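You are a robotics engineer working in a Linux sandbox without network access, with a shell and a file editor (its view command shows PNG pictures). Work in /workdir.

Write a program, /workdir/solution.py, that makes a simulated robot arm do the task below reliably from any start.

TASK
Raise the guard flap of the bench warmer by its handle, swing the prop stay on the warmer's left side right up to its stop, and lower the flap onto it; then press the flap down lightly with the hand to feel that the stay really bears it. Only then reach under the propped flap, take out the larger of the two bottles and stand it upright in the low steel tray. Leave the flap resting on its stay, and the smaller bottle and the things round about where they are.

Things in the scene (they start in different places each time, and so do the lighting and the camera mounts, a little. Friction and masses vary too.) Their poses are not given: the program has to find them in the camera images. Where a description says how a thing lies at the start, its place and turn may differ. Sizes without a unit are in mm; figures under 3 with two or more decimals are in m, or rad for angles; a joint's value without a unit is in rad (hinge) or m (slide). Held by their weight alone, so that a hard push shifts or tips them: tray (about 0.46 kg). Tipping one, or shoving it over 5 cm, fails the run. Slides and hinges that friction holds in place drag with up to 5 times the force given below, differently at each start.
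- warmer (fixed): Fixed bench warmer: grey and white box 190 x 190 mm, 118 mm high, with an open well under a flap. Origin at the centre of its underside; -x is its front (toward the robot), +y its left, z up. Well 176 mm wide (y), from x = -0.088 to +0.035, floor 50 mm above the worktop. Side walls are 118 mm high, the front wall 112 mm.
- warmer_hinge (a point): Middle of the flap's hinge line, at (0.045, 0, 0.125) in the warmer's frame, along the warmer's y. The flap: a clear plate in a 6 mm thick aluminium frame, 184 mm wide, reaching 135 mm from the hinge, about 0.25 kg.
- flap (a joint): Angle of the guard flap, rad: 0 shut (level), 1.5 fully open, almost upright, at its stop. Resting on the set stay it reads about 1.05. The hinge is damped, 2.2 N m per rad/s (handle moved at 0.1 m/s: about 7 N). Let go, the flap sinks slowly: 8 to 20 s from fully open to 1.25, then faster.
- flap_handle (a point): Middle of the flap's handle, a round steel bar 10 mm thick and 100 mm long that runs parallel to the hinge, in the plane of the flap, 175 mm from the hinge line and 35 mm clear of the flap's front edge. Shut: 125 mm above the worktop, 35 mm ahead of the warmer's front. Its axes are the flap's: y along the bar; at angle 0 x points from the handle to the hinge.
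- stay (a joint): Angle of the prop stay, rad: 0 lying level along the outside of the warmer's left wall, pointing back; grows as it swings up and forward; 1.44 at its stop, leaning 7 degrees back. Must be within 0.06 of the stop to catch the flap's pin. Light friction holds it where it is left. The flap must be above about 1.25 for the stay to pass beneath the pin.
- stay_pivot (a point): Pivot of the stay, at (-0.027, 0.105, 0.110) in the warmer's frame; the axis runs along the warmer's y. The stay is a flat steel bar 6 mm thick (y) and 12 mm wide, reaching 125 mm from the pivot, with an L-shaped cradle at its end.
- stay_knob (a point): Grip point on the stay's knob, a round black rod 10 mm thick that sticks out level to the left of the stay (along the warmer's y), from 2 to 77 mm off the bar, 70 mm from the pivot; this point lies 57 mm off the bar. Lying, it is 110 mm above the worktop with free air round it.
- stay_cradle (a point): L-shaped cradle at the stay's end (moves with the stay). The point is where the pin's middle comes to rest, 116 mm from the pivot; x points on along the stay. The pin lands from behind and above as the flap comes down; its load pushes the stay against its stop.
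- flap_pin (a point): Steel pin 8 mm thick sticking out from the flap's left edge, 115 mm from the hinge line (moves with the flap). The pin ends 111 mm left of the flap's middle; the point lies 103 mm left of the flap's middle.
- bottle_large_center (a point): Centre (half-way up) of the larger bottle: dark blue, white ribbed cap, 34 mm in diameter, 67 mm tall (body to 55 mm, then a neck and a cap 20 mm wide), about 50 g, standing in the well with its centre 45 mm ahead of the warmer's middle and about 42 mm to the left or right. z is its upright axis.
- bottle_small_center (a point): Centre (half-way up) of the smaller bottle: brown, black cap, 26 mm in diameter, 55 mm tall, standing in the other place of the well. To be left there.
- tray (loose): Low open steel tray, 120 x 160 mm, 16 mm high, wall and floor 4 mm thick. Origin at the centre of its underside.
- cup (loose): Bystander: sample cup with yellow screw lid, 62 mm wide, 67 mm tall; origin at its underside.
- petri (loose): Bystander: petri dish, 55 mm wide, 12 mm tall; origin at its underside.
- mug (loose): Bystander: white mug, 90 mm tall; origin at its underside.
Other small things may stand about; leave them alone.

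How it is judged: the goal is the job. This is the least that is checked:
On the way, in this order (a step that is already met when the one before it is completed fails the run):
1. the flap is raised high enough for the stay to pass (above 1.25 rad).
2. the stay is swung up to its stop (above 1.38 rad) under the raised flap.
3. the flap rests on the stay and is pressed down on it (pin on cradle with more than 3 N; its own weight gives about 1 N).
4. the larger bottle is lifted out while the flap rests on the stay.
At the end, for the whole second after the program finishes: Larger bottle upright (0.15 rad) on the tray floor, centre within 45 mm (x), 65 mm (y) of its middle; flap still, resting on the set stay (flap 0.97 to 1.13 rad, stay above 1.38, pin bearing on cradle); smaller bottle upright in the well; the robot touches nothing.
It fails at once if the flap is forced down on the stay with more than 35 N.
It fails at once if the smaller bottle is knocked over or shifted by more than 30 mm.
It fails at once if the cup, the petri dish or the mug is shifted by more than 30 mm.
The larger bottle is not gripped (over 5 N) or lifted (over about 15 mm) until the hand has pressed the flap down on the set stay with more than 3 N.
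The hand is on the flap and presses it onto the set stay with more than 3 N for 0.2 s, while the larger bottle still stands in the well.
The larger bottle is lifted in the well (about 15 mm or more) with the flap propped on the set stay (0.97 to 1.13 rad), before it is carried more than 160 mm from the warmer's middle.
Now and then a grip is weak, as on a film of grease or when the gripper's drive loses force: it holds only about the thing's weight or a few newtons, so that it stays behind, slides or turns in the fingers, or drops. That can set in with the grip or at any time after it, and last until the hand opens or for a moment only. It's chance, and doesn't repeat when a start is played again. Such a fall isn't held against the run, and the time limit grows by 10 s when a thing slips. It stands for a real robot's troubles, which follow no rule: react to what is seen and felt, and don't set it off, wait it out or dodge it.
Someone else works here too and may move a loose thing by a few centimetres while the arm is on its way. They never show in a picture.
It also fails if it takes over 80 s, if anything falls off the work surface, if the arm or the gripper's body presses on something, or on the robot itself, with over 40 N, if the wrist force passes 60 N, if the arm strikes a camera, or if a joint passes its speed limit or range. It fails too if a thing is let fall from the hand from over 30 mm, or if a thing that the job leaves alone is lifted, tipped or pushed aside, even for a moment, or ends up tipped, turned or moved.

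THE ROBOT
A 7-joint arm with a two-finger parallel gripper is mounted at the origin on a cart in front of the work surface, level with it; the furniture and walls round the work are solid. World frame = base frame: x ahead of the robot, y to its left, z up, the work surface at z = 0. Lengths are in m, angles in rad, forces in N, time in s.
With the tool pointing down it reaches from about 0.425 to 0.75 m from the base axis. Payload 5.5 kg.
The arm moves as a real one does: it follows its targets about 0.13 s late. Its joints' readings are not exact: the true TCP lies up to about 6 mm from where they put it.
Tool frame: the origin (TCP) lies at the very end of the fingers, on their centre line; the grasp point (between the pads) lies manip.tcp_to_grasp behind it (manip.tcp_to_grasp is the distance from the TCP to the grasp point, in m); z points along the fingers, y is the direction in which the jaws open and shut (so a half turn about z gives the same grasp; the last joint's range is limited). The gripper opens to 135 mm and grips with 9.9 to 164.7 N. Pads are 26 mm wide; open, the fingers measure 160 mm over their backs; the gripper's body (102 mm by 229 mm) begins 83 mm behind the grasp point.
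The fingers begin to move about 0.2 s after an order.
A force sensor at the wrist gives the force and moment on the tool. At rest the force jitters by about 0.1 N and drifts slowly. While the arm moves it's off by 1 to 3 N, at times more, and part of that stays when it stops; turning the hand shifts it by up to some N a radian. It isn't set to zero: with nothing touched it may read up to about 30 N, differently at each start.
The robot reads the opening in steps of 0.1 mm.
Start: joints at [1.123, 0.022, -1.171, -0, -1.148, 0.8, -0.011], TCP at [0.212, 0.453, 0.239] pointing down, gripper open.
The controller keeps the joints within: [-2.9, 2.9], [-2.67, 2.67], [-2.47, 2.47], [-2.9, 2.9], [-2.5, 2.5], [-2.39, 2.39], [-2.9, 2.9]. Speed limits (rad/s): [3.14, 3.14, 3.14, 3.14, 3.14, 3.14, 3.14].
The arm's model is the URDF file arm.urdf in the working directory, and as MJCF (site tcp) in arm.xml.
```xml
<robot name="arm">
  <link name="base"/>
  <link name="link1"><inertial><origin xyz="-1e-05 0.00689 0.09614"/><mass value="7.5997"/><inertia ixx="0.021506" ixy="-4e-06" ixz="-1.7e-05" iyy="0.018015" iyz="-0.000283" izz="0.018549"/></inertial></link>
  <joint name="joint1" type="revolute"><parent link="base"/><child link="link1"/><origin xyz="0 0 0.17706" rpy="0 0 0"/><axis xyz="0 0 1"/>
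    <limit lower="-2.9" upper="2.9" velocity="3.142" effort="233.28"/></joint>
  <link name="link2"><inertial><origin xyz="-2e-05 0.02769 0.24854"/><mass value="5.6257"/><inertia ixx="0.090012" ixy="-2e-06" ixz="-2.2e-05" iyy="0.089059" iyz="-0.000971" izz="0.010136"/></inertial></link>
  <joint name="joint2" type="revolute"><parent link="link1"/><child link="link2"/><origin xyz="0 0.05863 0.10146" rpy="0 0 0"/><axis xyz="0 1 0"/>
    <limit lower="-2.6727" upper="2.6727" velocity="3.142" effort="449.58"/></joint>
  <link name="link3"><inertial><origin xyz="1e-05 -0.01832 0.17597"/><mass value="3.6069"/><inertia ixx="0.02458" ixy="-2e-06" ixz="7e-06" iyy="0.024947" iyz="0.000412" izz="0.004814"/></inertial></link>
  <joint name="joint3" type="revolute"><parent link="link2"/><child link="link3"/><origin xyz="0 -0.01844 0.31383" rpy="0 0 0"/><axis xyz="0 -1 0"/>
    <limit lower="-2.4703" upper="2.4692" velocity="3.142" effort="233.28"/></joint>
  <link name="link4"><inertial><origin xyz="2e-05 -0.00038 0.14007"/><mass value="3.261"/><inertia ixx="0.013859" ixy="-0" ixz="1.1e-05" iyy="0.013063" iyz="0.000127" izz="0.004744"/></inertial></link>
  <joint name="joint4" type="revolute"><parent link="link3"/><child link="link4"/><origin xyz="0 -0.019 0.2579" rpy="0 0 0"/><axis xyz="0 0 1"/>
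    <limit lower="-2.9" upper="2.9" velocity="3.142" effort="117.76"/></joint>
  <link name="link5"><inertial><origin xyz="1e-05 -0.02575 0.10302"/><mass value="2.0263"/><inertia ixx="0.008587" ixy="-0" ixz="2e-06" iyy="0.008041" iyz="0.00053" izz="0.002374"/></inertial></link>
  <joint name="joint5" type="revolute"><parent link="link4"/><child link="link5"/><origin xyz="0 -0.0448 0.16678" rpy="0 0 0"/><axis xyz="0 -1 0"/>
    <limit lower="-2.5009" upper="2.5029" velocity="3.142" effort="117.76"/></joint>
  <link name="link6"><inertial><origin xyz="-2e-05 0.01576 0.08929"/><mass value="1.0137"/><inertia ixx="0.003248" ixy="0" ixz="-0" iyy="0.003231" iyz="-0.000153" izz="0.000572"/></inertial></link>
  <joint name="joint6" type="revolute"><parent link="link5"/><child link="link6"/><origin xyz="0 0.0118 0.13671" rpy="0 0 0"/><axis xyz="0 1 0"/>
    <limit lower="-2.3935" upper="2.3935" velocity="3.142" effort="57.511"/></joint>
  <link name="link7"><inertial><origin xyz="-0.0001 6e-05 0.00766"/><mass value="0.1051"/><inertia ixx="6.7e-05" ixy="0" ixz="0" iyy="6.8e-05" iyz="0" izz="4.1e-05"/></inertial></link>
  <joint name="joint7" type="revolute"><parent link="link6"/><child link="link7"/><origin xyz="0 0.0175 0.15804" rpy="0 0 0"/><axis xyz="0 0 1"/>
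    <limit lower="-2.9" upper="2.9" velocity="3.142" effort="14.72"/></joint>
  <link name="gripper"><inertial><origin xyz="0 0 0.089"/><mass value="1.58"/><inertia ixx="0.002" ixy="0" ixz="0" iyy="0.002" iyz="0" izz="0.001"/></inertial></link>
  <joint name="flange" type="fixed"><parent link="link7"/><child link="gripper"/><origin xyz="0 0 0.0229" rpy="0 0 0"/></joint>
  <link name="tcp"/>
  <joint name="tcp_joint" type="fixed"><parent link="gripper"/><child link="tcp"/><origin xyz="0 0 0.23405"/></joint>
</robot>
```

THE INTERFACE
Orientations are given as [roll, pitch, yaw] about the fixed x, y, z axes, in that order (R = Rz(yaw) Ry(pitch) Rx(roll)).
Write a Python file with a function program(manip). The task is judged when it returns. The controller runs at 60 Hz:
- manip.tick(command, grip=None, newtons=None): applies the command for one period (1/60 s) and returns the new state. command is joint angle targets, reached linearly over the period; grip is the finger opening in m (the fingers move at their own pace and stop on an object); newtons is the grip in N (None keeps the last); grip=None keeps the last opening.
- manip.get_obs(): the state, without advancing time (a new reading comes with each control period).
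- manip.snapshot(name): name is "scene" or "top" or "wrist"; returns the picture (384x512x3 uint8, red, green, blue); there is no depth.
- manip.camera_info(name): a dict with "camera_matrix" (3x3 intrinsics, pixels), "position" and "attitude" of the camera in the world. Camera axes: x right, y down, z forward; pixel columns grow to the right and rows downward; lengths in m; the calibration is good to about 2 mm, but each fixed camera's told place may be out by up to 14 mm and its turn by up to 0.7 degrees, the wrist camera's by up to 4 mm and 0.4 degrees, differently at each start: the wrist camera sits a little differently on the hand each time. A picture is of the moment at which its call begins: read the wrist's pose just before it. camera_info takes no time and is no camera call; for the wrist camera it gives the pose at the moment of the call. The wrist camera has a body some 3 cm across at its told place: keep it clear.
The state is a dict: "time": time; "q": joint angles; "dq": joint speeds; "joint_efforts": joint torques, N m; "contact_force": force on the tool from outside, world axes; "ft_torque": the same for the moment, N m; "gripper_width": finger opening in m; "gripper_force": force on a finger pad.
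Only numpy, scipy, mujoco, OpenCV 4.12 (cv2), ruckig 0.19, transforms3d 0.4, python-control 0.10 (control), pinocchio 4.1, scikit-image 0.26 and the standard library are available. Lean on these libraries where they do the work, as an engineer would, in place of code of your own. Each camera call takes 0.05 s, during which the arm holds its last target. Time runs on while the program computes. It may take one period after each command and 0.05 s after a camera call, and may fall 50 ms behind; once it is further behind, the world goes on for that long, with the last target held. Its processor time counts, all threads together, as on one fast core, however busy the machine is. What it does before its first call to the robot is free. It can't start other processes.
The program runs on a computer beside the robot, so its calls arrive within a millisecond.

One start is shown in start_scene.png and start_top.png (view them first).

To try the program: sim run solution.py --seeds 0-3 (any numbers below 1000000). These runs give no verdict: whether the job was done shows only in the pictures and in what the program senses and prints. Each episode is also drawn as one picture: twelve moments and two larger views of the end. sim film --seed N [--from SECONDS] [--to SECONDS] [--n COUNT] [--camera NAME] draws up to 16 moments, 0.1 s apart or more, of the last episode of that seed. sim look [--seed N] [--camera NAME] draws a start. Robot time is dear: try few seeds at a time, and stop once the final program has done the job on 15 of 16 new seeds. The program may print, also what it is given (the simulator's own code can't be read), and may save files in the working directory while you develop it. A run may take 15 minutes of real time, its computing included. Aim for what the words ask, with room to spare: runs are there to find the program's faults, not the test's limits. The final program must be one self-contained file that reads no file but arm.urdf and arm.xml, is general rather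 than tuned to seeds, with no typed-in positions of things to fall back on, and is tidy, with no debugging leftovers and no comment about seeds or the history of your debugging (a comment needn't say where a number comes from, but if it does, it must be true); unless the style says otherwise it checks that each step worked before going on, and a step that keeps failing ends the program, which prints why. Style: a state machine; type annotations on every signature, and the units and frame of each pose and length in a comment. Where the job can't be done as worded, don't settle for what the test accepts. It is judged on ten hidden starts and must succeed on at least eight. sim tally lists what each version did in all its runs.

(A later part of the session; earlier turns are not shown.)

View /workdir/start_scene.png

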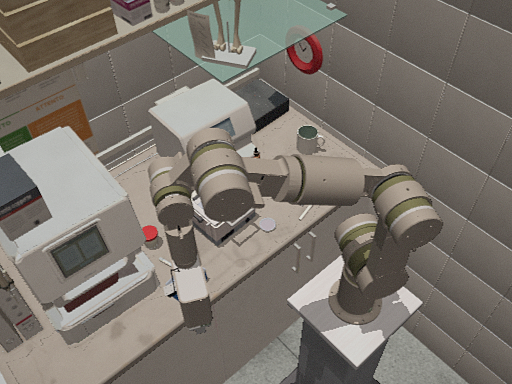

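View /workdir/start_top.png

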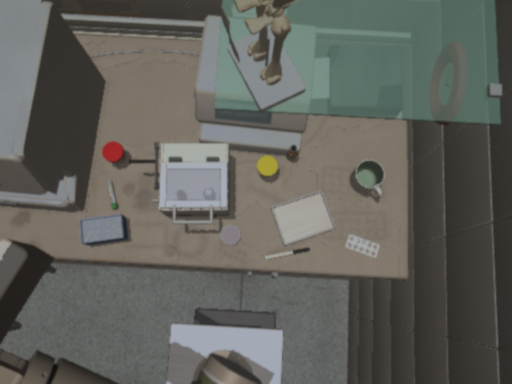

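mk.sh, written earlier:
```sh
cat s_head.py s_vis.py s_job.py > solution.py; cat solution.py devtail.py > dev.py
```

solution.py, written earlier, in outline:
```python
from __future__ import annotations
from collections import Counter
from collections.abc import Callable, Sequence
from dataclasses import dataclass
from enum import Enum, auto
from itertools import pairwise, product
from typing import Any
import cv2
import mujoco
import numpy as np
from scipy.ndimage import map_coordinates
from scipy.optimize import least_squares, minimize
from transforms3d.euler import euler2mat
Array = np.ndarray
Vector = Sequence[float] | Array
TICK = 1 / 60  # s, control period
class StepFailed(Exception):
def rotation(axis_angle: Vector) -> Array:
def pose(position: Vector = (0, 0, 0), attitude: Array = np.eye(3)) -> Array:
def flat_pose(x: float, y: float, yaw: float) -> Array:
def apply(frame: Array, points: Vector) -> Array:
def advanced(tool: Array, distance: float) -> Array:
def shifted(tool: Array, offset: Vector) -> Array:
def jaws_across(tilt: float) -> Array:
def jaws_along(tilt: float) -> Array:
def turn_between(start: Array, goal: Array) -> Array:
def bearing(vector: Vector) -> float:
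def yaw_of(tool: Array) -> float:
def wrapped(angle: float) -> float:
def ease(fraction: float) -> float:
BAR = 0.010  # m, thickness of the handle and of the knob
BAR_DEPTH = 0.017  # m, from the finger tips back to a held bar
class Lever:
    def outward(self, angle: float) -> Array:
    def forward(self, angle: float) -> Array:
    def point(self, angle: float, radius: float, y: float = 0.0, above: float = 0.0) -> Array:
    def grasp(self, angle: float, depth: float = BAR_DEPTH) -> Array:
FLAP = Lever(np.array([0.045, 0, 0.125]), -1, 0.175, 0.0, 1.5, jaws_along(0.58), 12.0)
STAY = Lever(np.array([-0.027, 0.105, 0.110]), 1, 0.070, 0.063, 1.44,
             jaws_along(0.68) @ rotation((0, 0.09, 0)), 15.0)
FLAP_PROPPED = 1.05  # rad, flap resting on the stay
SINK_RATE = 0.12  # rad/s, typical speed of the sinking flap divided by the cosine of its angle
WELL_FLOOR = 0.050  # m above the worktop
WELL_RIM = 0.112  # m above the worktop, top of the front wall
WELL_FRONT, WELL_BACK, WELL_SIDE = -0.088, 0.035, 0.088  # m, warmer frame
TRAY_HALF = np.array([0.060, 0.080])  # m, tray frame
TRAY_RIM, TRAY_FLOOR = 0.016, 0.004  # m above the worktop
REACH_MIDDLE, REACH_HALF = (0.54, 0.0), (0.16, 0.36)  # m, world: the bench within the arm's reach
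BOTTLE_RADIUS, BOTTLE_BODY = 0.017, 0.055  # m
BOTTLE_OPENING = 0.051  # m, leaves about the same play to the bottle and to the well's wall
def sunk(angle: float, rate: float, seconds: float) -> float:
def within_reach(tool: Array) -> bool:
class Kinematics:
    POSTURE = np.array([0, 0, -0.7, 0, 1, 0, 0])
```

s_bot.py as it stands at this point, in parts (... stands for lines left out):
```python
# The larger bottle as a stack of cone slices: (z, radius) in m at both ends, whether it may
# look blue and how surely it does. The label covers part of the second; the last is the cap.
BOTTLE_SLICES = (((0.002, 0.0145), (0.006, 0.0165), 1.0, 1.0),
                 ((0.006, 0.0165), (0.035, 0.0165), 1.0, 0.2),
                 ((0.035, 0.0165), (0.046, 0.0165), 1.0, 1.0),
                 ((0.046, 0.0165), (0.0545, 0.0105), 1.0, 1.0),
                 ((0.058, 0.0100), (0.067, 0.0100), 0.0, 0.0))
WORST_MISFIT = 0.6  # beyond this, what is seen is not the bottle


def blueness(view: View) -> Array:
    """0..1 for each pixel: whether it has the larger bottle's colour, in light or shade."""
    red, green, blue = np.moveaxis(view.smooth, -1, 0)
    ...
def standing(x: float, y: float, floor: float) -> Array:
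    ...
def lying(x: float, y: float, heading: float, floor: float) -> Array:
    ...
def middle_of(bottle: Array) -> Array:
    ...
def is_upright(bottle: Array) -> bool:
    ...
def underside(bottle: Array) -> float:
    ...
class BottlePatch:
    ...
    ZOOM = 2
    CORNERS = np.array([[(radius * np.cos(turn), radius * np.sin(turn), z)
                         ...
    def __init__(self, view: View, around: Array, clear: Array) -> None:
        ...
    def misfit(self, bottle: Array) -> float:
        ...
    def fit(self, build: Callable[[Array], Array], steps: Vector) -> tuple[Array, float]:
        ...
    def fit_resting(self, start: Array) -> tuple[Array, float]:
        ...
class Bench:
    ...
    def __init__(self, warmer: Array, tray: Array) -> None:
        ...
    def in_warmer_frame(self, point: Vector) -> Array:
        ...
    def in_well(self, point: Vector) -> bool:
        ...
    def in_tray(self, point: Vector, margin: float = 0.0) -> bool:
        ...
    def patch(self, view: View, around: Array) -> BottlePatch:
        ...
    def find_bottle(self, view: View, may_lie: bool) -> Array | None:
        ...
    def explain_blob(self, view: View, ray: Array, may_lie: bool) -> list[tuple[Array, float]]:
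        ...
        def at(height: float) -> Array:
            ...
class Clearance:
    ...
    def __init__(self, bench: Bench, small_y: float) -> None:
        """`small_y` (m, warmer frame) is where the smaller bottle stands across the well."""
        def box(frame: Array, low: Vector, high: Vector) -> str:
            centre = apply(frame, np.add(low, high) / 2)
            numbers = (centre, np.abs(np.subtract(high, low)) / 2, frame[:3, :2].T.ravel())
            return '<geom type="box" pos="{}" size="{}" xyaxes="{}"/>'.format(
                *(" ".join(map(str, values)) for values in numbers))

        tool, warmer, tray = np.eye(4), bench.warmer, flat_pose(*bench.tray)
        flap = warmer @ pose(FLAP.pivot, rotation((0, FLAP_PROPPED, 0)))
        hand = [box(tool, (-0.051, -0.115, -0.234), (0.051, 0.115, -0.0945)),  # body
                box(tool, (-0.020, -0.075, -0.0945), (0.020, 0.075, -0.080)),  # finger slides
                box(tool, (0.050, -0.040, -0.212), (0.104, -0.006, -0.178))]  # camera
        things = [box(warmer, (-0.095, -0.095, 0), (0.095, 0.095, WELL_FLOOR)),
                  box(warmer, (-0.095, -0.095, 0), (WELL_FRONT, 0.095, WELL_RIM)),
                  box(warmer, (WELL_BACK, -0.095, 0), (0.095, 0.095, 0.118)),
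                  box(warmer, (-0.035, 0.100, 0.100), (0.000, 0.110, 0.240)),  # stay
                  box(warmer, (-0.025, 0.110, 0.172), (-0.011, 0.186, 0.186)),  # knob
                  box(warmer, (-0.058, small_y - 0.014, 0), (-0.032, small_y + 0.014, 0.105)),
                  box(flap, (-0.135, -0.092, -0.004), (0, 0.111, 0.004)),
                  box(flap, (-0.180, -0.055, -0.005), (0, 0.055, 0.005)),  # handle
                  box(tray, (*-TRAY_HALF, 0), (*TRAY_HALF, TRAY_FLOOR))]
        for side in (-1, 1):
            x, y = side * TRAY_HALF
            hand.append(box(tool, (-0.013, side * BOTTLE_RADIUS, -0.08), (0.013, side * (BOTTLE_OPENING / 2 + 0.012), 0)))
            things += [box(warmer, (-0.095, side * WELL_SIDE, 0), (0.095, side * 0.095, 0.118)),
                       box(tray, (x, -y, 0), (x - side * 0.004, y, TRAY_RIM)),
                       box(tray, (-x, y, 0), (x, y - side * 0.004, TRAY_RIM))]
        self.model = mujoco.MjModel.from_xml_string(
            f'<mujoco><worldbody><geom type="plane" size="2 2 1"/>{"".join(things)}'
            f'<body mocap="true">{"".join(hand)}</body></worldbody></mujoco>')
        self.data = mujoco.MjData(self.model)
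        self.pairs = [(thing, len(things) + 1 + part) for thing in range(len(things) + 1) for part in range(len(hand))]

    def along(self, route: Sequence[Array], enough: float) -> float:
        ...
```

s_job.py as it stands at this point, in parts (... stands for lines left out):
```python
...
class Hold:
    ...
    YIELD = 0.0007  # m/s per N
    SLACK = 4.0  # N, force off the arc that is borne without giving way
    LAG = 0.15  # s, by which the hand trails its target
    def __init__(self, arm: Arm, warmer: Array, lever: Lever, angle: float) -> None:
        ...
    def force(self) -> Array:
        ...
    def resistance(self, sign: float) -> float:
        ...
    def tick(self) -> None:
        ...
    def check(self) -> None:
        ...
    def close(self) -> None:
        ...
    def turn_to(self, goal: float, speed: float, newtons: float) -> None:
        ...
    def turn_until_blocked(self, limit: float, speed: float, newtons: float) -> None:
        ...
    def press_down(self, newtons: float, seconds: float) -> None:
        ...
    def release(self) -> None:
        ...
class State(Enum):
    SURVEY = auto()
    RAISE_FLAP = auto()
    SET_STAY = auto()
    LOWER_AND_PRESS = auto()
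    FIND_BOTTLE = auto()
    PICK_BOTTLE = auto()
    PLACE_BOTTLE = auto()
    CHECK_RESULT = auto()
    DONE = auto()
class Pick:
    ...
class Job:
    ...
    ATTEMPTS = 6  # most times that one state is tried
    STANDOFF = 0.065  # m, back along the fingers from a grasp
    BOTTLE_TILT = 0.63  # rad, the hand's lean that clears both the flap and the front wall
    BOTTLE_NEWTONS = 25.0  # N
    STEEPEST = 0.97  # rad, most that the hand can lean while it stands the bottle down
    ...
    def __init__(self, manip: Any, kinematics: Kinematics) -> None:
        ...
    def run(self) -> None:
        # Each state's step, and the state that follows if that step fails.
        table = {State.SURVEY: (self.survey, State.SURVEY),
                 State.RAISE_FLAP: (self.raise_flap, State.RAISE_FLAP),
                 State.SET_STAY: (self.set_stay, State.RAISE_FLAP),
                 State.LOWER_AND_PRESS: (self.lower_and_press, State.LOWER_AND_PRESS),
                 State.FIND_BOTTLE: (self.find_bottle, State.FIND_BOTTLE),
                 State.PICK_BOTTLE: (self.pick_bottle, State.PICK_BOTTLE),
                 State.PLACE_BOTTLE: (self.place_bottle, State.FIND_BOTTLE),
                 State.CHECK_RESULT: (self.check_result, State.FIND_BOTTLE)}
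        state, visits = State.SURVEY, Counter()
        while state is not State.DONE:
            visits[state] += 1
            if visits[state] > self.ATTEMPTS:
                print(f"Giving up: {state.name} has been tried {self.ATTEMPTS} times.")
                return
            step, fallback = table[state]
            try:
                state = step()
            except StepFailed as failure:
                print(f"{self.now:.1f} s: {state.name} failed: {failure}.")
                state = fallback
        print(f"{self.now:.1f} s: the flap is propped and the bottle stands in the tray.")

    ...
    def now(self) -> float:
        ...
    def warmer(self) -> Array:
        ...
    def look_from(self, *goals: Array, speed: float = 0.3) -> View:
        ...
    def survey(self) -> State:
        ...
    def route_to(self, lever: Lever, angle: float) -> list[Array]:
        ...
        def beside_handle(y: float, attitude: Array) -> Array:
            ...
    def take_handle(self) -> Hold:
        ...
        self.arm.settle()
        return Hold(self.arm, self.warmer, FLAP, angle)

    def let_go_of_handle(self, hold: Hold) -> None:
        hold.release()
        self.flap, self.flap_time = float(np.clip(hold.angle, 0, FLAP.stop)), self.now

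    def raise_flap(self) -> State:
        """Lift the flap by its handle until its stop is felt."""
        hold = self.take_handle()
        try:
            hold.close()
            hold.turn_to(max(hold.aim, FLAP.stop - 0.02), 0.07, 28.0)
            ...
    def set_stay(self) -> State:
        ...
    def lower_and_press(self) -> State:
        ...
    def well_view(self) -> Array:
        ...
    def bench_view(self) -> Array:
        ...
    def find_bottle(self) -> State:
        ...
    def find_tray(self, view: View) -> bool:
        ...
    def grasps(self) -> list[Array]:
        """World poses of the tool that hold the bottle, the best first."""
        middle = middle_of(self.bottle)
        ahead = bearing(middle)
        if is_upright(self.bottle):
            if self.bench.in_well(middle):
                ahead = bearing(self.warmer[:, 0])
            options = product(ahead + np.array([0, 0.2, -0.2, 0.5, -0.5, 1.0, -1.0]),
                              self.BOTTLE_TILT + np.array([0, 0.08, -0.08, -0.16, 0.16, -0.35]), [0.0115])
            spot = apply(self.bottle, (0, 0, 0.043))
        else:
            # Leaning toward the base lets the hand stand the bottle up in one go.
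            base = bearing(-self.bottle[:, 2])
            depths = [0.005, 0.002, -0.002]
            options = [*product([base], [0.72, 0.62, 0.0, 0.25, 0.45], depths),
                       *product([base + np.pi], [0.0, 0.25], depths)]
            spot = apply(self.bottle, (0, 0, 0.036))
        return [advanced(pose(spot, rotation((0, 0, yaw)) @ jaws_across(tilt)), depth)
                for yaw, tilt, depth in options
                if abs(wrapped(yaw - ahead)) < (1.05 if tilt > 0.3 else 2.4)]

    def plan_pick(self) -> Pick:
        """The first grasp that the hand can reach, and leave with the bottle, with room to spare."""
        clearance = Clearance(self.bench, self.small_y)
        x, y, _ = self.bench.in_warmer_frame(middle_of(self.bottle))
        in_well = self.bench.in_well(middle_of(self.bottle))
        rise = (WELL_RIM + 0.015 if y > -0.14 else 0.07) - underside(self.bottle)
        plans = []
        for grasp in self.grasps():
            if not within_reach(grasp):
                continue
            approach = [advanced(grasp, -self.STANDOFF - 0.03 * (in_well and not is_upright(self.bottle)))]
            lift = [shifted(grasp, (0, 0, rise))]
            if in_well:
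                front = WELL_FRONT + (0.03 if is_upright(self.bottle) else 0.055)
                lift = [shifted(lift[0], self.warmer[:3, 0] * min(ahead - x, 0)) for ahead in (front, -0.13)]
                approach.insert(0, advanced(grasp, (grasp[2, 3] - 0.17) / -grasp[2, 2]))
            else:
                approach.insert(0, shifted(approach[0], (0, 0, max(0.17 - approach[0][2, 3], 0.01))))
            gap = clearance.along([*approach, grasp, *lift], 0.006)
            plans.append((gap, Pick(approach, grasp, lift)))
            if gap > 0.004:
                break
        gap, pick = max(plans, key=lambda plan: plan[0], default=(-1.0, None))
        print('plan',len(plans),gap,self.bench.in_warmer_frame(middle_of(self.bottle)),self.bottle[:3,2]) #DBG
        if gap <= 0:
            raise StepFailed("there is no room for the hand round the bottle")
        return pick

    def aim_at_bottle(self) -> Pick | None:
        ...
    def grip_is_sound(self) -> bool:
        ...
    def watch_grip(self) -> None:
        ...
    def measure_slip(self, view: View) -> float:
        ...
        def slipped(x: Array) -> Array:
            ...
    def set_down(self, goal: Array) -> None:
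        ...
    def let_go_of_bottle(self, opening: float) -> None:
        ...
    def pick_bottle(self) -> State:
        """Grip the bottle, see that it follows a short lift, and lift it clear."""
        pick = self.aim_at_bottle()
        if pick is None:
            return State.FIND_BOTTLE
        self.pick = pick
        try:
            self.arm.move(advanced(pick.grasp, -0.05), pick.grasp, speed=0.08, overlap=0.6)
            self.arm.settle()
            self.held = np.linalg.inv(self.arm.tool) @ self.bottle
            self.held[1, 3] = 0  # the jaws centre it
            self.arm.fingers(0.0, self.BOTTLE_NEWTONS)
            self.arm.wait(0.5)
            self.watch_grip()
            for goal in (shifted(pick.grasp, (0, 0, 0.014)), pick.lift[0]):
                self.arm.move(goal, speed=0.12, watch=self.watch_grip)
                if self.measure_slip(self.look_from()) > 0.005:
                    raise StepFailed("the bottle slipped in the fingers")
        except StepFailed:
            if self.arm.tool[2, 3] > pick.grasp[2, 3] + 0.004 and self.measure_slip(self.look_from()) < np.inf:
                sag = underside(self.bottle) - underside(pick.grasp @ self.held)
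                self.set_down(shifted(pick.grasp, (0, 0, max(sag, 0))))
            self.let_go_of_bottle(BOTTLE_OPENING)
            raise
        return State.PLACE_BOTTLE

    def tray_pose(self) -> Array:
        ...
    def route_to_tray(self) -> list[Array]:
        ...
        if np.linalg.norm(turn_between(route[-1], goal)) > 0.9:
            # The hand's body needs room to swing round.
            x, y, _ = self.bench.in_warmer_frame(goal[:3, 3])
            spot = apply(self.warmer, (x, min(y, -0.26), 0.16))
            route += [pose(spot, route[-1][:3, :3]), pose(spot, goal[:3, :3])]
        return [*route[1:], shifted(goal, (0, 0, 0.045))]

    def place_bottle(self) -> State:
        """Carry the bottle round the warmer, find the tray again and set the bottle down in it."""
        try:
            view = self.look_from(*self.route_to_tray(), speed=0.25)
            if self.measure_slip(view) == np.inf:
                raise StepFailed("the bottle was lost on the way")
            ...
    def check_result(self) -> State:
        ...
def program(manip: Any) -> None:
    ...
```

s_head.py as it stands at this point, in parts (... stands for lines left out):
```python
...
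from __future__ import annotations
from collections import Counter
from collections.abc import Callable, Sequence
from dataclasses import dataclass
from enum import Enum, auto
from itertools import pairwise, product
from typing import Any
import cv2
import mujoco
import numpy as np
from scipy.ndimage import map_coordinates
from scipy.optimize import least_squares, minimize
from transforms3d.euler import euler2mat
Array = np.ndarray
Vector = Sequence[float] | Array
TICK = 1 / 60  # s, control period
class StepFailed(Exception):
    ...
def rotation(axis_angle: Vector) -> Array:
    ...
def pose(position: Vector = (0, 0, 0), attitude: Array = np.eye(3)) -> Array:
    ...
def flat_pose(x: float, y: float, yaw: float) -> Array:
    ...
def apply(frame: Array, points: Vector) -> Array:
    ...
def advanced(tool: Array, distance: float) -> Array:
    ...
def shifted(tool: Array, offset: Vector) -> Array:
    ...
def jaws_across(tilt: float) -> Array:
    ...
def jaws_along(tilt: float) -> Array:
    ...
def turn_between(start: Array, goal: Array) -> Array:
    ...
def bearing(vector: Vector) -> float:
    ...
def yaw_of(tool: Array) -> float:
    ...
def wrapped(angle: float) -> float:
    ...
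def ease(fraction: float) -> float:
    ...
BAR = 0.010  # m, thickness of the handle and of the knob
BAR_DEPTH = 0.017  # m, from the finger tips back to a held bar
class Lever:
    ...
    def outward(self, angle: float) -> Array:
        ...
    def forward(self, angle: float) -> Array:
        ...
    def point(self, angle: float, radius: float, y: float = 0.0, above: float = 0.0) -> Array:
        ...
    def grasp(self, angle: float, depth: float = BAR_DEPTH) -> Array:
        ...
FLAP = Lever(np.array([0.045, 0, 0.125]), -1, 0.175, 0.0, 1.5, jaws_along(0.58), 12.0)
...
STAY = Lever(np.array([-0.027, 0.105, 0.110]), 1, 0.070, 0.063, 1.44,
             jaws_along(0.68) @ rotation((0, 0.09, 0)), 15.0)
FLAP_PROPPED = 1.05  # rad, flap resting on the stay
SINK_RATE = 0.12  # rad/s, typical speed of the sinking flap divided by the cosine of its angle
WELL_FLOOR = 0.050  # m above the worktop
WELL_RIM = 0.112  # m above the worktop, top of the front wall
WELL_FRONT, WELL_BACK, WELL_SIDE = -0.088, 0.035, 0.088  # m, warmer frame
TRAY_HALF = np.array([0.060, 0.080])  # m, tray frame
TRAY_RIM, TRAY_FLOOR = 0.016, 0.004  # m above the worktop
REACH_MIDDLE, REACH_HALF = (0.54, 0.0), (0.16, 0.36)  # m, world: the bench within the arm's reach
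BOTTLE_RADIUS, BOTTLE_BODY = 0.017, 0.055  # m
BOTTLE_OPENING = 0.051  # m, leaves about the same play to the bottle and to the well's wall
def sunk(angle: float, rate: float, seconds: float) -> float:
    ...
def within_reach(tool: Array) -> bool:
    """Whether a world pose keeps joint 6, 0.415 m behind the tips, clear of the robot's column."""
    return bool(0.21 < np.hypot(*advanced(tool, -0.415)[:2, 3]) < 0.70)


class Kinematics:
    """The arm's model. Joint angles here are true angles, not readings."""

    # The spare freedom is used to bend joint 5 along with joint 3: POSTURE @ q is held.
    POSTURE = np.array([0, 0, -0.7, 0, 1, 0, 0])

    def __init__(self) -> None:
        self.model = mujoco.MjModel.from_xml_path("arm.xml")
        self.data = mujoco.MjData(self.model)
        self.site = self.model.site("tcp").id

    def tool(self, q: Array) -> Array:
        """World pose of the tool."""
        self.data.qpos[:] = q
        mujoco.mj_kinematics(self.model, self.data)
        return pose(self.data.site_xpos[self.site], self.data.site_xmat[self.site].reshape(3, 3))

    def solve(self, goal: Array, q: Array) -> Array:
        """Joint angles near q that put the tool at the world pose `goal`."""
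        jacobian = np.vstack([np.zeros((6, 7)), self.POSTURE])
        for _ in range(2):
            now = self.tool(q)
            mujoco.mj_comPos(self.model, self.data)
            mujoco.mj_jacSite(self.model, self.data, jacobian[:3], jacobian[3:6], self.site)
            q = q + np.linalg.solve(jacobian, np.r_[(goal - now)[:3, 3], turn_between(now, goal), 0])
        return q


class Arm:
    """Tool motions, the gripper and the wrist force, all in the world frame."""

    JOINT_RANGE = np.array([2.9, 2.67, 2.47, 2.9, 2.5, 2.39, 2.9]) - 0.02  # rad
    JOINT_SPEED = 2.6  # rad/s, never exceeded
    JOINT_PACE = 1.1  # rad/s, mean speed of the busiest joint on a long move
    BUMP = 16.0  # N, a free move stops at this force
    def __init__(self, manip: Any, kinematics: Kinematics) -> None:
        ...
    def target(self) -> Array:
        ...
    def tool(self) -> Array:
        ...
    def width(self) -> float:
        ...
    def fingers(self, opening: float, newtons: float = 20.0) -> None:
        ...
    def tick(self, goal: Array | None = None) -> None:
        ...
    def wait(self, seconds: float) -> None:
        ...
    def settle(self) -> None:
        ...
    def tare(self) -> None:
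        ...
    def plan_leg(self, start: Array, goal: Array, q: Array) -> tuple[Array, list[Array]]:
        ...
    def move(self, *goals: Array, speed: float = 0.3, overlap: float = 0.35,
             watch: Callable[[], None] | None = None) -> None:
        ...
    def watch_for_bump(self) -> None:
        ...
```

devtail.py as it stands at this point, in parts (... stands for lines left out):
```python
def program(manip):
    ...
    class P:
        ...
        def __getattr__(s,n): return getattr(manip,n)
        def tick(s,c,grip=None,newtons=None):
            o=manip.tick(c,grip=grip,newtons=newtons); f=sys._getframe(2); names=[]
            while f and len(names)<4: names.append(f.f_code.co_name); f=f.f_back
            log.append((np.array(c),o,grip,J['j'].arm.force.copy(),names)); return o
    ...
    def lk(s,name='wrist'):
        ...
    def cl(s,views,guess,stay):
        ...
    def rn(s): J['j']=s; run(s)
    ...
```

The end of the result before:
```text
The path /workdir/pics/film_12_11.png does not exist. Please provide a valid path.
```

```bash
cd /workdir; sed -i 's/((0.002, 0.0145), (0.006/((0.002, 0.0152), (0.006/; s/(0.046, 0.0165)/(0.0465, 0.0165)/g; s/(0.0545, 0.0105)/(0.054, 0.0100)/; s/((0.058, 0.0100)/((0.0588, 0.0100)/' s_bot.py; sed -i 's/self.look_from()) > 0.005/self.look_from()) > 0.008/' s_job.py; cp $(ls -t pics/film_*_11.png | head -1) f.png; ls -t pics | head -8
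```

View /workdir/f.png

View /workdir/m2.png

```text
film_17_11.png
film_17_10.png
film_17_9.png
film_17_8.png
film_17_7.png
film_17_6.png
part_0_5.png
film_11_5.png
```

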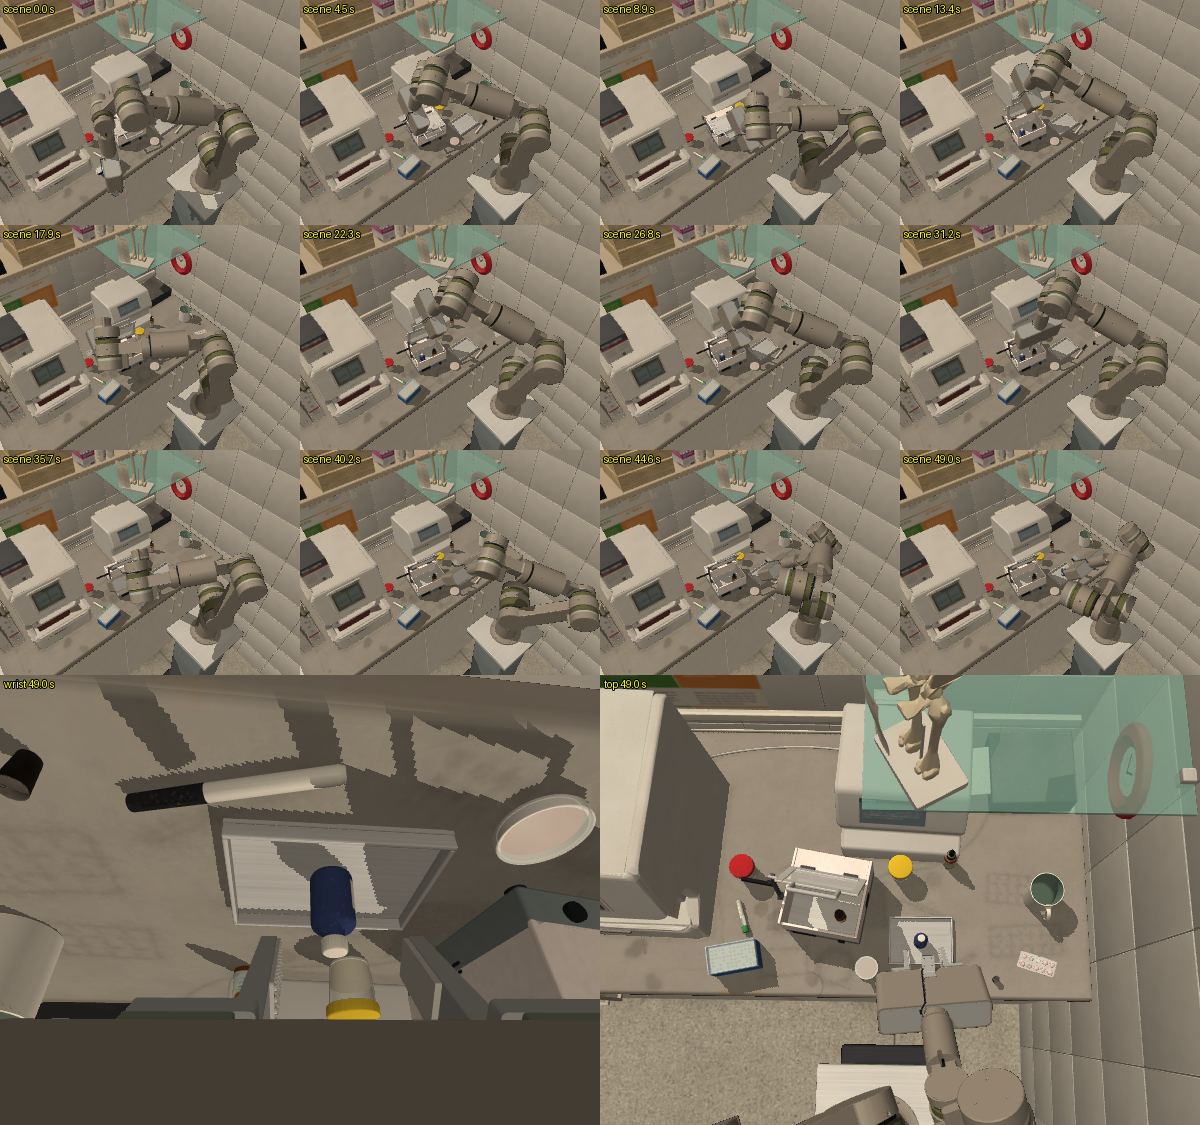

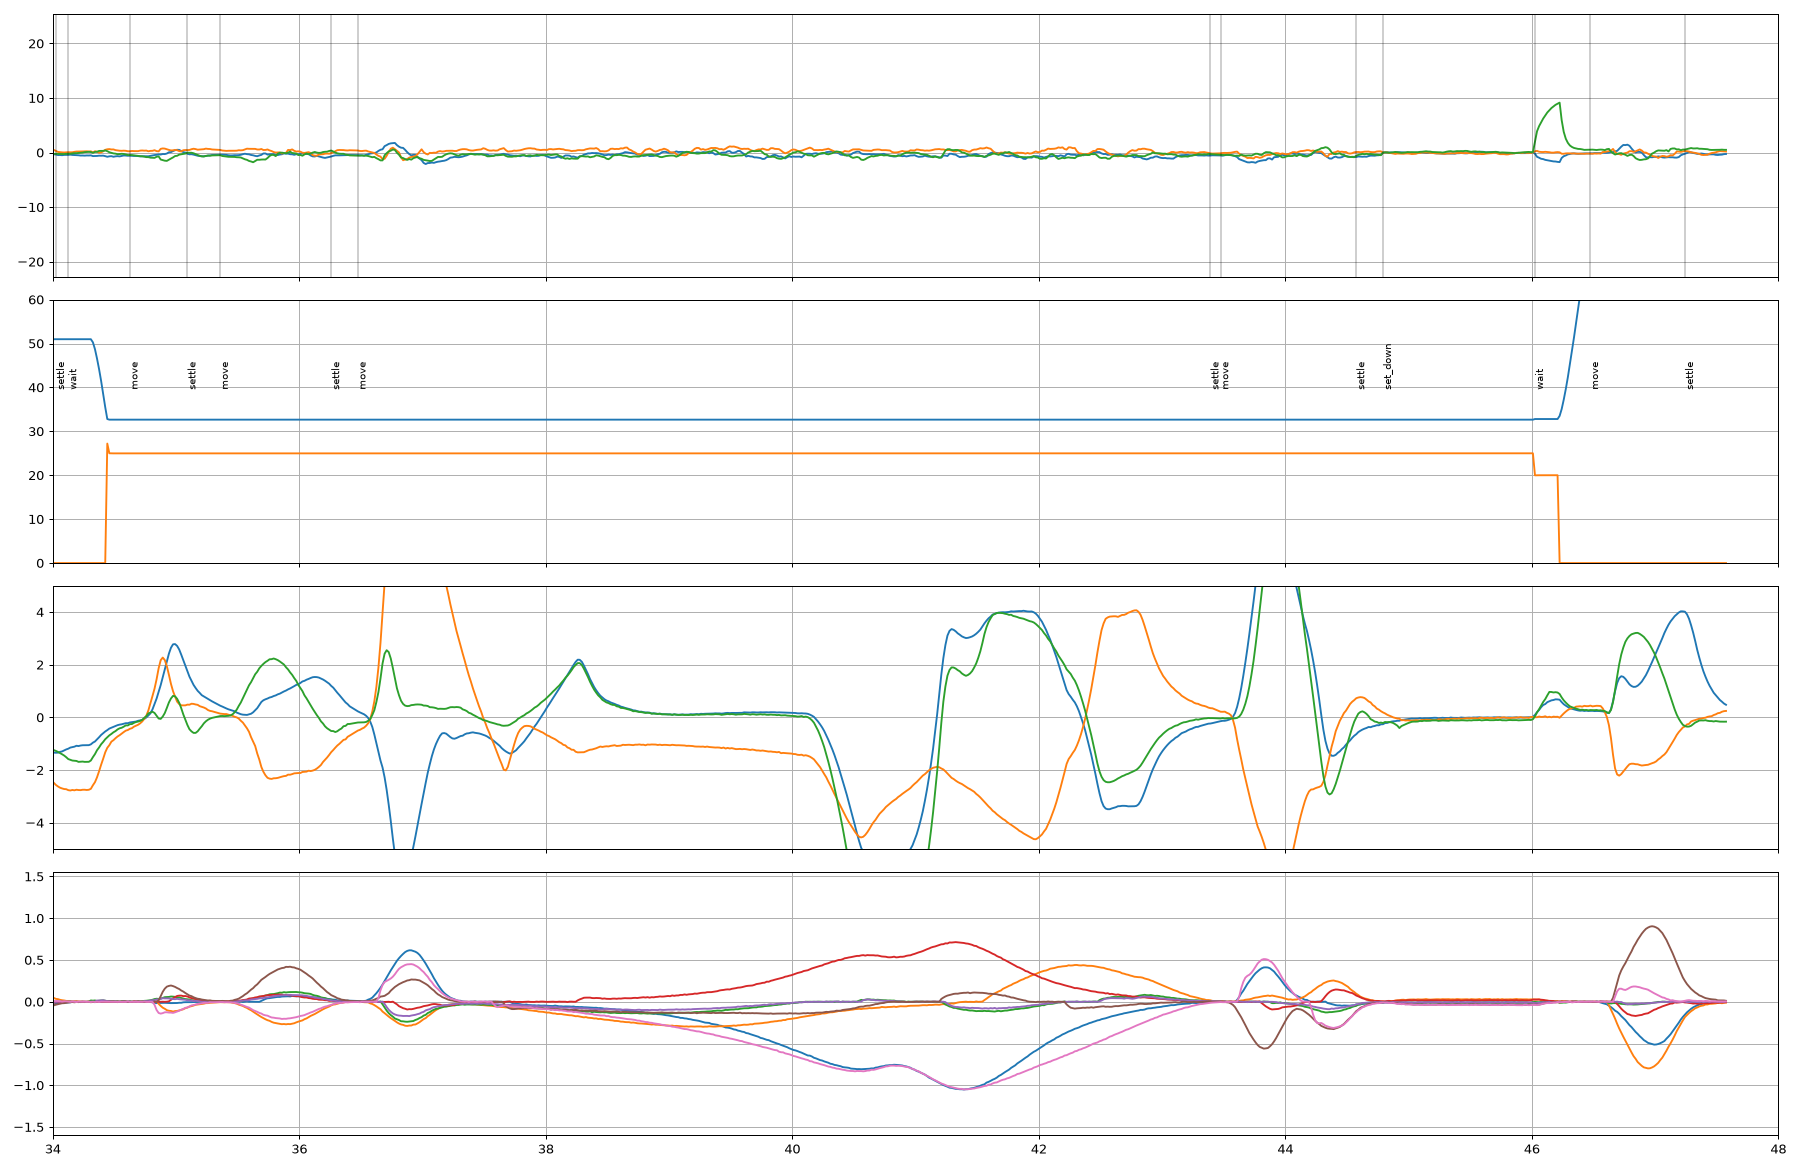

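```bash
cd /workdir; sh mk.sh; cat > t.py <<'E'
import solution as S, io, contextlib
from solution import *
np.set_printoptions(precision=2,suppress=True,linewidth=170)
class Fake:
    def __init__(s): s.o=dict(time=0,q=np.array([1.123,.022,-1.171,0,-1.148,.8,-.011]),dq=np.zeros(7),contact_force=np.zeros(3),gripper_width=.033); s.Q=[]
    def get_obs(s): return s.o
    def tick(s,c,**k): s.o=dict(s.o,q=c,time=s.o['time']+1/60); s.Q.append(c); return s.o
for c,near in ((.7,.21),(.7,.17),(.95,.21),(.95,.17)):
  Kinematics.POSTURE=np.array([0,0,-c,0,1,0,0]); S.within_reach=lambda t:near<np.hypot(*advanced(t,-.415)[:2,3])<.7
  print(c,near)
  for W,y,tr in (((.55,.138,-.16),.045,(.45,-.09,0)),((.545,.11,.17),-.042,(.45,-.1,0)),((.565,.14,0),.042,(.49,-.17,0)),((.55,.17,-.17),-.042,(.46,-.25,0))):
    m=Fake(); k=Kinematics(); j=Job.__new__(Job); j.arm=Arm(m,k); j.bench=Bench(flat_pose(*W),np.array(tr)); j.small_y=-y; j.bottle=standing(*apply(j.warmer,(-.045,y,0))[:2],.05)
    with contextlib.redirect_stdout(io.StringIO()): j.pick=p=j.plan_pick()
    j.held=np.linalg.inv(p.grasp)@j.bottle; j.arm.move(j.well_view(),*p.approach,p.grasp,p.lift[0]); m.Q=[]; j.arm.move(*j.route_to_tray(),speed=.25); T=len(m.Q)/60; j.arm.move(j.tray_pose())
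    Q=np.array(m.Q); r=[]
    for q in Q: k.tool(q); r.append([np.hypot(*k.data.xpos[5,:2]),np.hypot(*k.data.xpos[6,:2])])
    print('  T',round(T,1),Q.min(0),Q.max(0),np.min(r,0),abs(np.diff(Q,axis=0)).max().round(3)*60, round(np.arccos(-p.grasp[2,2]),2))
E
python t.py
```

```text
0.7 0.21
  T 4.0 [-0.25 -0.93 -2.18 -0.6  -1.86 -1.06 -0.1 ] [ 1.12 -0.27 -1.79  0.06 -1.58 -0.19  1.29] [0.14 0.16] 1.02 0.63
  T 1.6 [-0.27 -0.83 -2.18  0.03 -1.85 -1.06 -0.27] [-0.01 -0.46 -1.93  0.17 -1.68 -0.47 -0.05] [0.17 0.19] 0.8999999999999999 0.63
  T 3.0 [-0.37 -0.79 -2.05 -0.52 -1.77 -1.   -0.1 ] [ 0.96 -0.28 -1.83  0.06 -1.61 -0.36  0.99] [0.18 0.2 ] 1.26 0.63
  T 4.0 [-0.53 -0.92 -2.12 -0.59 -1.81 -1.   -0.23] [ 1.07 -0.27 -1.88  0.14 -1.64 -0.23  1.23] [0.14 0.17] 1.14 0.63
0.7 0.17
  T 4.0 [-0.25 -0.93 -2.18 -0.6  -1.86 -1.06 -0.1 ] [ 1.12 -0.27 -1.79  0.06 -1.58 -0.19  1.29] [0.14 0.16] 1.02 0.63
  T 1.6 [-0.27 -0.83 -2.18  0.03 -1.85 -1.06 -0.27] [-0.01 -0.46 -1.93  0.17 -1.68 -0.47 -0.05] [0.17 0.19] 0.8999999999999999 0.63
  T 3.0 [-0.37 -0.79 -2.05 -0.52 -1.77 -1.   -0.1 ] [ 0.96 -0.28 -1.83  0.06 -1.61 -0.36  0.99] [0.18 0.2 ] 1.26 0.63
  T 4.0 [-0.53 -0.92 -2.12 -0.59 -1.81 -1.   -0.23] [ 1.07 -0.27 -1.88  0.14 -1.64 -0.23  1.23] [0.14 0.17] 1.14 0.63
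0.95 0.21
  T 4.0 [-0.25 -0.81 -2.13 -0.6  -2.06 -1.36 -0.1 ] [ 1.11 -0.22 -1.74  0.06 -1.69 -0.34  1.3 ] [0.18 0.16] 1.02 0.63
  T 1.6 [-0.27 -0.72 -2.13  0.03 -2.06 -1.36 -0.28] [-0.01 -0.32 -1.88  0.17 -1.82 -0.68 -0.05] [0.2  0.19] 1.02 0.63
  T 3.0 [-0.37 -0.69 -2.   -0.52 -1.94 -1.22 -0.1 ] [ 0.96 -0.18 -1.78  0.06 -1.73 -0.53  1.  ] [0.21 0.2 ] 1.26 0.63
  T 4.0 [-0.53 -0.8  -2.07 -0.59 -2.   -1.21 -0.23] [ 1.06 -0.17 -1.83  0.14 -1.77 -0.43  1.24] [0.18 0.17] 1.14 0.63
0.95 0.17
  T 4.0 [-0.25 -0.81 -2.13 -0.6  -2.06 -1.36 -0.1 ] [ 1.11 -0.22 -1.74  0.06 -1.69 -0.34  1.3 ] [0.18 0.16] 1.02 0.63
  T 1.6 [-0.27 -0.72 -2.13  0.03 -2.06 -1.36 -0.28] [-0.01 -0.32 -1.88  0.17 -1.82 -0.68 -0.05] [0.2  0.19] 1.02 0.63
  T 3.0 [-0.37 -0.69 -2.   -0.52 -1.94 -1.22 -0.1 ] [ 0.96 -0.18 -1.78  0.06 -1.73 -0.53  1.  ] [0.21 0.2 ] 1.26 0.63
  T 4.0 [-0.53 -0.8  -2.07 -0.59 -2.   -1.21 -0.23] [ 1.06 -0.17 -1.83  0.14 -1.77 -0.43  1.24] [0.18 0.17] 1.14 0.63
```

```bash
cd /workdir; cat > t2.py <<'E'
from solution import *
import mujoco; print(mujoco.__version__)
B=Bench(flat_pose(.55,.138,-.16),np.array([.45,-.09,0])); C=Clearance(B,-.042)
for tilt in (.47,.55,.63,.71):
  out=[]
  for x in np.arange(-.052,-.036,.0015):
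    g=B.warmer@advanced(pose((x,.0448,.093),jaws_across(tilt)),.0115); l=shifted(g,B.warmer[:3,:3]@(-.058-x,0,.077))
    out.append(round(C.along([advanced(g,-.1),g,l],.006)*1e3,1))
  print(tilt,out)
  for P in (g,l):
    C.along([P,P],.03); d=sorted((round(mujoco.mj_geomDistance(C.model,C.data,*p,.03,None)*1e3,1),p) for p in C.pairs); print('    ',d[:5])
E
python t2.py
```

```text
3.10.0
0.47 [5.7, 5.7, 5.7, 4.6, 3.1, 1.6, 0.1, -1.4, -2.9, -4.4, -5.9]
     [(-5.9, (4, 16)), (0.0, (1, 20)), (5.7, (13, 20)), (5.8, (5, 16)), (15.2, (4, 17))]
     [(6.3, (8, 16)), (18.8, (4, 20)), (30.0, (0, 16)), (30.0, (0, 17)), (30.0, (0, 18))]
0.55 [5.7, 5.7, 0.0, 5.7, 0.0, 5.7, 0.0, 5.7, 4.9, 3.4, 1.9]
     [(0.0, (4, 17)), (1.9, (4, 16)), (5.7, (13, 20)), (12.7, (5, 16)), (17.7, (4, 20))]
     [(13.4, (8, 16)), (18.7, (4, 20)), (30.0, (0, 16)), (30.0, (0, 17)), (30.0, (0, 18))]
0.63 [0.0, 5.7, 5.7, 5.7, 5.7, 5.7, 5.7, 5.7, 5.7, 5.7, 5.7]
     [(0.0, (2, 20)), (5.7, (13, 20)), (9.7, (4, 16)), (17.0, (2, 19)), (17.7, (4, 20))]
     [(18.6, (4, 20)), (20.3, (8, 16)), (30.0, (0, 16)), (30.0, (0, 17)), (30.0, (0, 18))]
0.71 [0.0, 3.1, 4.2, 5.3, 5.7, 5.7, 5.7, 5.7, 5.7, 5.7, 5.7]
     [(5.7, (13, 20)), (13.3, (2, 19)), (13.3, (2, 20)), (14.0, (13, 17)), (17.4, (4, 16))]
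     [(18.6, (4, 20)), (27.5, (8, 16)), (30.0, (0, 16)), (30.0, (0, 17)), (30.0, (0, 18))]
```

```bash
cd /workdir; python - <<'E'
def sub(s,a,b):
    assert a in s,a
    return s.replace(a,b)
s=open('s_bot.py').read()
a=s.index("        def box(");b=s.index("        tool, warmer, tray =")
s=s[:a]+'''        def box(frame: Array, low: Vector, high: Vector) -> Array:
            """A box as a pose whose three axes are scaled to its half sizes (m)."""
            return frame @ pose(np.add(low, high) / 2, np.diag(np.subtract(high, low) / 2))

'''+s[b:]
s=sub(s,"things = [box(warmer, (-0.095, -0.095, 0), (0.095, 0.095, WELL_FLOOR)),","things = [box(np.eye(4), (-2, -2, -1), (2, 2, 0)),  # worktop\n                  box(warmer, (-0.095, -0.095, 0), (0.095, 0.095, WELL_FLOOR)),")
a=s.index("        self.model = mujoco.MjModel.from_xml_string")
s=s[:a]+'''        self.hand, self.things = (np.array(boxes) for boxes in zip(*product(hand, things)))

    def at(self, tool: Array) -> float:
        """Least gap (m) at a world pose of the tool, by separating axes; negative on overlap."""
        parts = tool @ self.hand
        halves = np.concatenate([parts[:, :3, :3], self.things[:, :3, :3]], axis=2).transpose(0, 2, 1)
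        units = halves / np.linalg.norm(halves, axis=2, keepdims=True)
        axes = np.concatenate([units, np.cross(units[:, :3, None], units[:, None, 3:]).reshape(-1, 9, 3)], axis=1)
        apart = np.abs(axes @ (parts - self.things)[:, :3, 3:])[..., 0]
        spread = np.abs(axes @ halves.transpose(0, 2, 1)).sum(axis=2)
        length = np.linalg.norm(axes, axis=2)
        return float(np.where(length > 0.01, (apart - spread) / np.maximum(length, 0.01), -1).max(axis=1).min())

    def along(self, route: Sequence[Array]) -> float:
        """Least gap (m) on straight legs through world poses of one attitude."""
        return min(self.at(step) for start, end in pairwise(route) for step in np.linspace(start, end, 6))


'''
open('s_bot.py','w').write(s)
s=open('s_job.py').read()
s=sub(s,"clearance.along([*approach, grasp, *lift], 0.006)","clearance.along([*approach, grasp, *lift])")
s=sub(s,"[0, 0.08, -0.08, -0.16, 0.16, -0.35]","[0, -0.08, 0.08, -0.16, 0.16, -0.35]")
s=sub(s,"(front, -0.13)","(front, front - 0.062)")
s=sub(s,"shifted(lift[0], self.warmer[:3, 0] * min(ahead - x, 0)) for ahead in (front, front - 0.062)","shifted(lift[0], self.warmer[:3, 0] * min(to - x, 0)) for to in (front, -0.12)")
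s=sub(s,'''            if gap > 0.004:
                break
        gap, pick = max(plans, key=lambda plan: plan[0], default=(-1.0, None))''','''            if gap > 0.0035:
                break
        gap, pick = max(plans, key=lambda plan: round(plan[0], 3), default=(-1.0, None))''')
open('s_job.py','w').write(s)
s=open('s_head.py').read()
s=sub(s,"JOINT_PACE = 1.1","JOINT_PACE = 1.4"); s=sub(s,"0.21 < np","0.19 < np")
open('s_head.py','w').write(s)
E
sh mk.sh; sed -i 's/,\.006)\*1e3/)*1e3/; /for P in (g,l)/,$d' t2.py; python t2.py
cat > inject.py <<'E'
import sys
s=open('dev.py').read()
s=s.replace("            o=manip.tick(c,grip=grip,newtons=newtons);","            grip=FAULT(J['j'],grip)\n            o=manip.tick(c,grip=grip,newtons=newtons);")
s+='''
def _stack():
    import sys
    f=sys._getframe(); n=[]
    while f: n.append(f.f_code.co_name); f=f.f_back
    return n
_F={}
def once(key,j,cond,dur):
    if key not in _F and cond(): _F[key]=j.now; print('INJECT',key,round(j.now,1))
    return key in _F and j.now<_F[key]+dur
def FAULT(j,grip):
    if j.now<1: _F.clear(); return grip
    st=_stack(); P=lambda:j.bench.in_warmer_frame(j.arm.tool[:3,3])
'''+sys.argv[1]+'''
    return grip
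'''
open('fault.py','w').write(s)
E
python inject.py "
    if once('handle',j,lambda:'raise_flap' in st and 'turn_to' in st and P()[2]>.2,.5): return .03
    if once('knob',j,lambda:'set_stay' in st and 'turn_to' in st and P()[2]>.14,.5): return .03"; sim run fault.py --seeds 12 | grep -v "blob\|drawn" | cut -c1-200
python inject.py "
    if once('drop',j,lambda:'place_bottle' in st and P()[1]<-.15,.6): return .06"; sim run fault.py --seeds 13-14 | grep -v "drawn" | cut -c1-200
```

```text
3.10.0
0.47 [5.7, 5.7, 5.7, 4.6, 3.1, 1.6, 0.1, -1.4, -2.9, -4.4, -5.9]
0.55 [5.7, 5.7, 5.7, 5.7, 5.7, 5.7, 5.7, 5.7, 4.9, 3.4, 1.9]
0.63 [4.9, 5.7, 5.7, 5.7, 5.7, 5.7, 5.7, 5.7, 5.7, 5.7, 5.7]
0.71 [1.9, 3.1, 4.2, 5.3, 5.7, 5.7, 5.7, 5.7, 5.7, 5.7, 5.7]
seed 12: ran (66.49 s, 0.82 s of it while the program computed)
  peaks (forces smoothed over 0.04 s; joint_speed as a share of its limit): {'wrist_N': 35.34, 'joint_speed': 0.56}
  printed:
    cal [ 0.5547  0.1695 -0.1   ] 0.27 -> [0.5537 0.1717] -0.109 [0.139 0.845] [-0.0004  0.0002  0.0023] [-0.      0.0001 -0.0005  0.0013 -0.0002  0.0001  0.0004]
    flap 0.0 0.0 0.008 0.6963482922700336
    INJECT handle 9.6
    9.9 s: RAISE_FLAP failed: the bar is not in the grip (opening 14 mm).
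    flap 0.6908131961645242 0.5443252921843262 0.6403252921843267 0.6158121317549198
    raised 1.5028571428571456 1.5053707011540054 [0.0009 0.0002]
    stay 0.1387100822254115 0.16 0.901766137655068
    INJECT knob 20.6
    20.9 s: SET_STAY failed: the bar is not in the grip (opening 14 mm).
    flap 1.5 1.4217324610546065 1.413732461054607 0.6376163424556911
    raised 1.5200000000000042 1.5057441067387884 [0.0015 0.0005]
    stay 0.9438682839723507 0.76 0.823281218604472
    31.4 s: SET_STAY failed: the lever is blocked at 1.39 rad.
    flap 1.5 1.4153636334376372 1.4073636334376376 0.6365001422706082
    raised 1.5190476190476232 1.5059098244746139 [0.0015 0.0005]
    stay 1.3858727073712882 1.4000000000000001 0.8588303472985055
    stay set 1.4542857142857162 1.3836933145140131 [0.003 0.   ] 2.7289500033165064
    flap 1.5 1.4223265208261733 1.4143265208261737 0.6358144552270635
    pressed 1.0509166547189945 1.052842327598844 [-0.      0.0002] 4.8493440900889455
    plan 1 0.011978608592271837 [-0.0418 -0.0385  0.0775] [0. 0. 1.]
    aim 0.038012921810150146
    plan 1 0.011763335008369801 [-0.0418 -0.0387  0.0775] [0. 0. 1.]
    slip 0.030878782272338867 0.009235501289367676 [-0.0008  0.      0.0023] [ 0.0122 -0.     -0.0087]
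    slip 0.040058016777038574 0.024528920650482178 [ 0.0006  0.     -0.0001] [ 0.005   0.     -0.0036]
    slip 0.039327263832092285 0.025684058666229248 [ 0.0003 -0.     -0.0002] [ 0.0115 -0.     -0.0082]
    tray [ 0.4971 -0.1185  0.32  ] [ 0.4958 -0.1319  0.37  ] 0.638073742389679
    tray [ 0.4958 -0.1319  0.37  ] [ 0.4944 -0.1281  0.37  ] 0.6638261675834656
    final [ 0.0003 -0.003   0.004 ]
    65.0 s: the flap is propped and the bottle stands in the tray.
    saved r90066
1 run
seed 13: ran (43.31 s, 0.89 s of it while the program computed)
  peaks (forces smoothed over 0.04 s; joint_speed as a share of its limit): {'wrist_N': 25.26, 'joint_speed': 0.56}; upsets: ['tray was moved 32 mm at 37.8 s']
  printed:
    cal [ 0.5753  0.1647 -0.08  ] 0.18 -> [0.5758 0.1656] -0.08 [0.205 0.833] [ 0.0012 -0.0017  0.002 ] [-0.      0.0003 -0.0001  0.0015  0.0007 -0.0006  0.0005]
    flap 0.0 0.0 0.008 0.6424076434566695
    raised 1.5238095238095284 1.5075479058415988 [0.006  0.0006]
    stay 0.2046462214502908 0.22 0.8927933475121286
    stay set 1.4542857142857162 1.3857949443408184 [-0.0002 -0.0031] 2.765002439503221
    flap 1.5 1.397375307925602 1.4373753079255962 0.6152153498295259
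    pressed 1.0484636764671678 1.0537130769892644 [-0.0003  0.0001] 4.752864990976576
       blob [(1, 0.97)]
       blob [(1, 0.08)]
    plan 1 0.01273311404293688 [-0.0423 -0.0373  0.0775] [0. 0. 1.]
    aim 0.041626930236816406
    plan 1 0.012701528651500297 [-0.0422 -0.0378  0.0775] [0. 0. 1.]
    slip 0.049810051918029785 0.008713722229003906 [ 0.0026  0.     -0.    ] [-0.0216 -0.      0.0161]
    slip 0.05540221929550171 0.01942908763885498 [ 0.0012  0.     -0.0044] [ 0.0586 -0.     -0.0394]
    INJECT drop 37.7
    40.2 s: PLACE_BOTTLE failed: the bottle was lost on the way.
       blob [(1, 0.67), (0, 0.35), (0, 0.52)]
       blob [(1, 1.4), (0, 1.54), (0, 0.61)]
    tray [ 0.5318 -0.2154 -0.32  ] [ 0.4908 -0.2439 -0.32  ] 0.7786656618118286
    plan 15 -0.0008441759165176769 [-0.1078 -0.1105  0.017 ] [-0.8992  0.4376  0.    ]
    41.7 s: PICK_BOTTLE failed: there is no room for the hand round the bottle.
    plan 15 -0.0008441759165176769 [-0.1078 -0.1105  0.017 ] [-0.8992  0.4376  0.    ]
    41.7 s: PICK_BOTTLE failed: there is no room for the hand round the bottle.
    plan 15 -0.0008441759165176769 [-0.1078 -0.1105  0.017 ] [-0.8992  0.4376  0.    ]
    41.7 s: PICK_BOTTLE failed: there is no room for the hand round the bottle.
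    plan 15 -0.0008441759165176769 [-0.1078 -0.1105  0.017 ] [-0.8992  0.4376  0.    ]
    41.7 s: PICK_BOTTLE failed: there is no room for the hand round the bottle.
    plan 15 -0.0008441759165176769 [-0.1078 -0.1105  0.017 ] [-0.8992  0.4376  0.    ]
    41.7 s: PICK_BOTTLE failed: there is no room for the hand round the bottle.
    Giving up: PICK_BOTTLE has been tried 6 times.
    saved r09560
seed 14: stopped at 30.02 s: the force at the wrist passed 60 N (30.02 s, 0.62 s of it while the program computed)
  peaks (forces smoothed over 0.04 s; joint_speed as a share of its limit): {'wrist_N': 60.94, 'joint_speed': 0.55}
  printed:
    cal [0.5774 0.1275 0.14  ] 0.15 -> [0.5748 0.1284] 0.1342 [0.295 0.841] [ 0.0025 -0.0006  0.0002] [-0.     -0.0004  0.0003  0.0011 -0.     -0.      0.0004]
    flap 0.0 0.0 0.0 0.5449910577812618
    raised 1.5066666666666697 1.503170626632058 [ 0.0022 -0.0004]
    stay 0.2950735356160439 0.32 0.7813446011724265
    stay set 1.4800000000000029 1.3909178895851388 [ 0.0001 -0.0033] 4.400689791216867
    flap 1.5 1.3952944821643316 1.195294482164329 0.5873291405945682
    23.3 s: LOWER_AND_PRESS failed: the bar is not in the grip (opening 2 mm).
    flap 1.1013880689841087 1.05 1.0500000000000003 0.5169436799273167
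    25.5 s: LOWER_AND_PRESS failed: the hand bumped into something.
    flap 1.1013880689841087 1.05 1.0660000000000003 0.5071344965570186
    27.8 s: LOWER_AND_PRESS failed: the hand bumped into something.
    28.3 s: LOWER_AND_PRESS failed: the hand bumped into something.
    flap 1.1013880689841087 1.05 1.0500000000000003 0.5607084975344966
2 run
```

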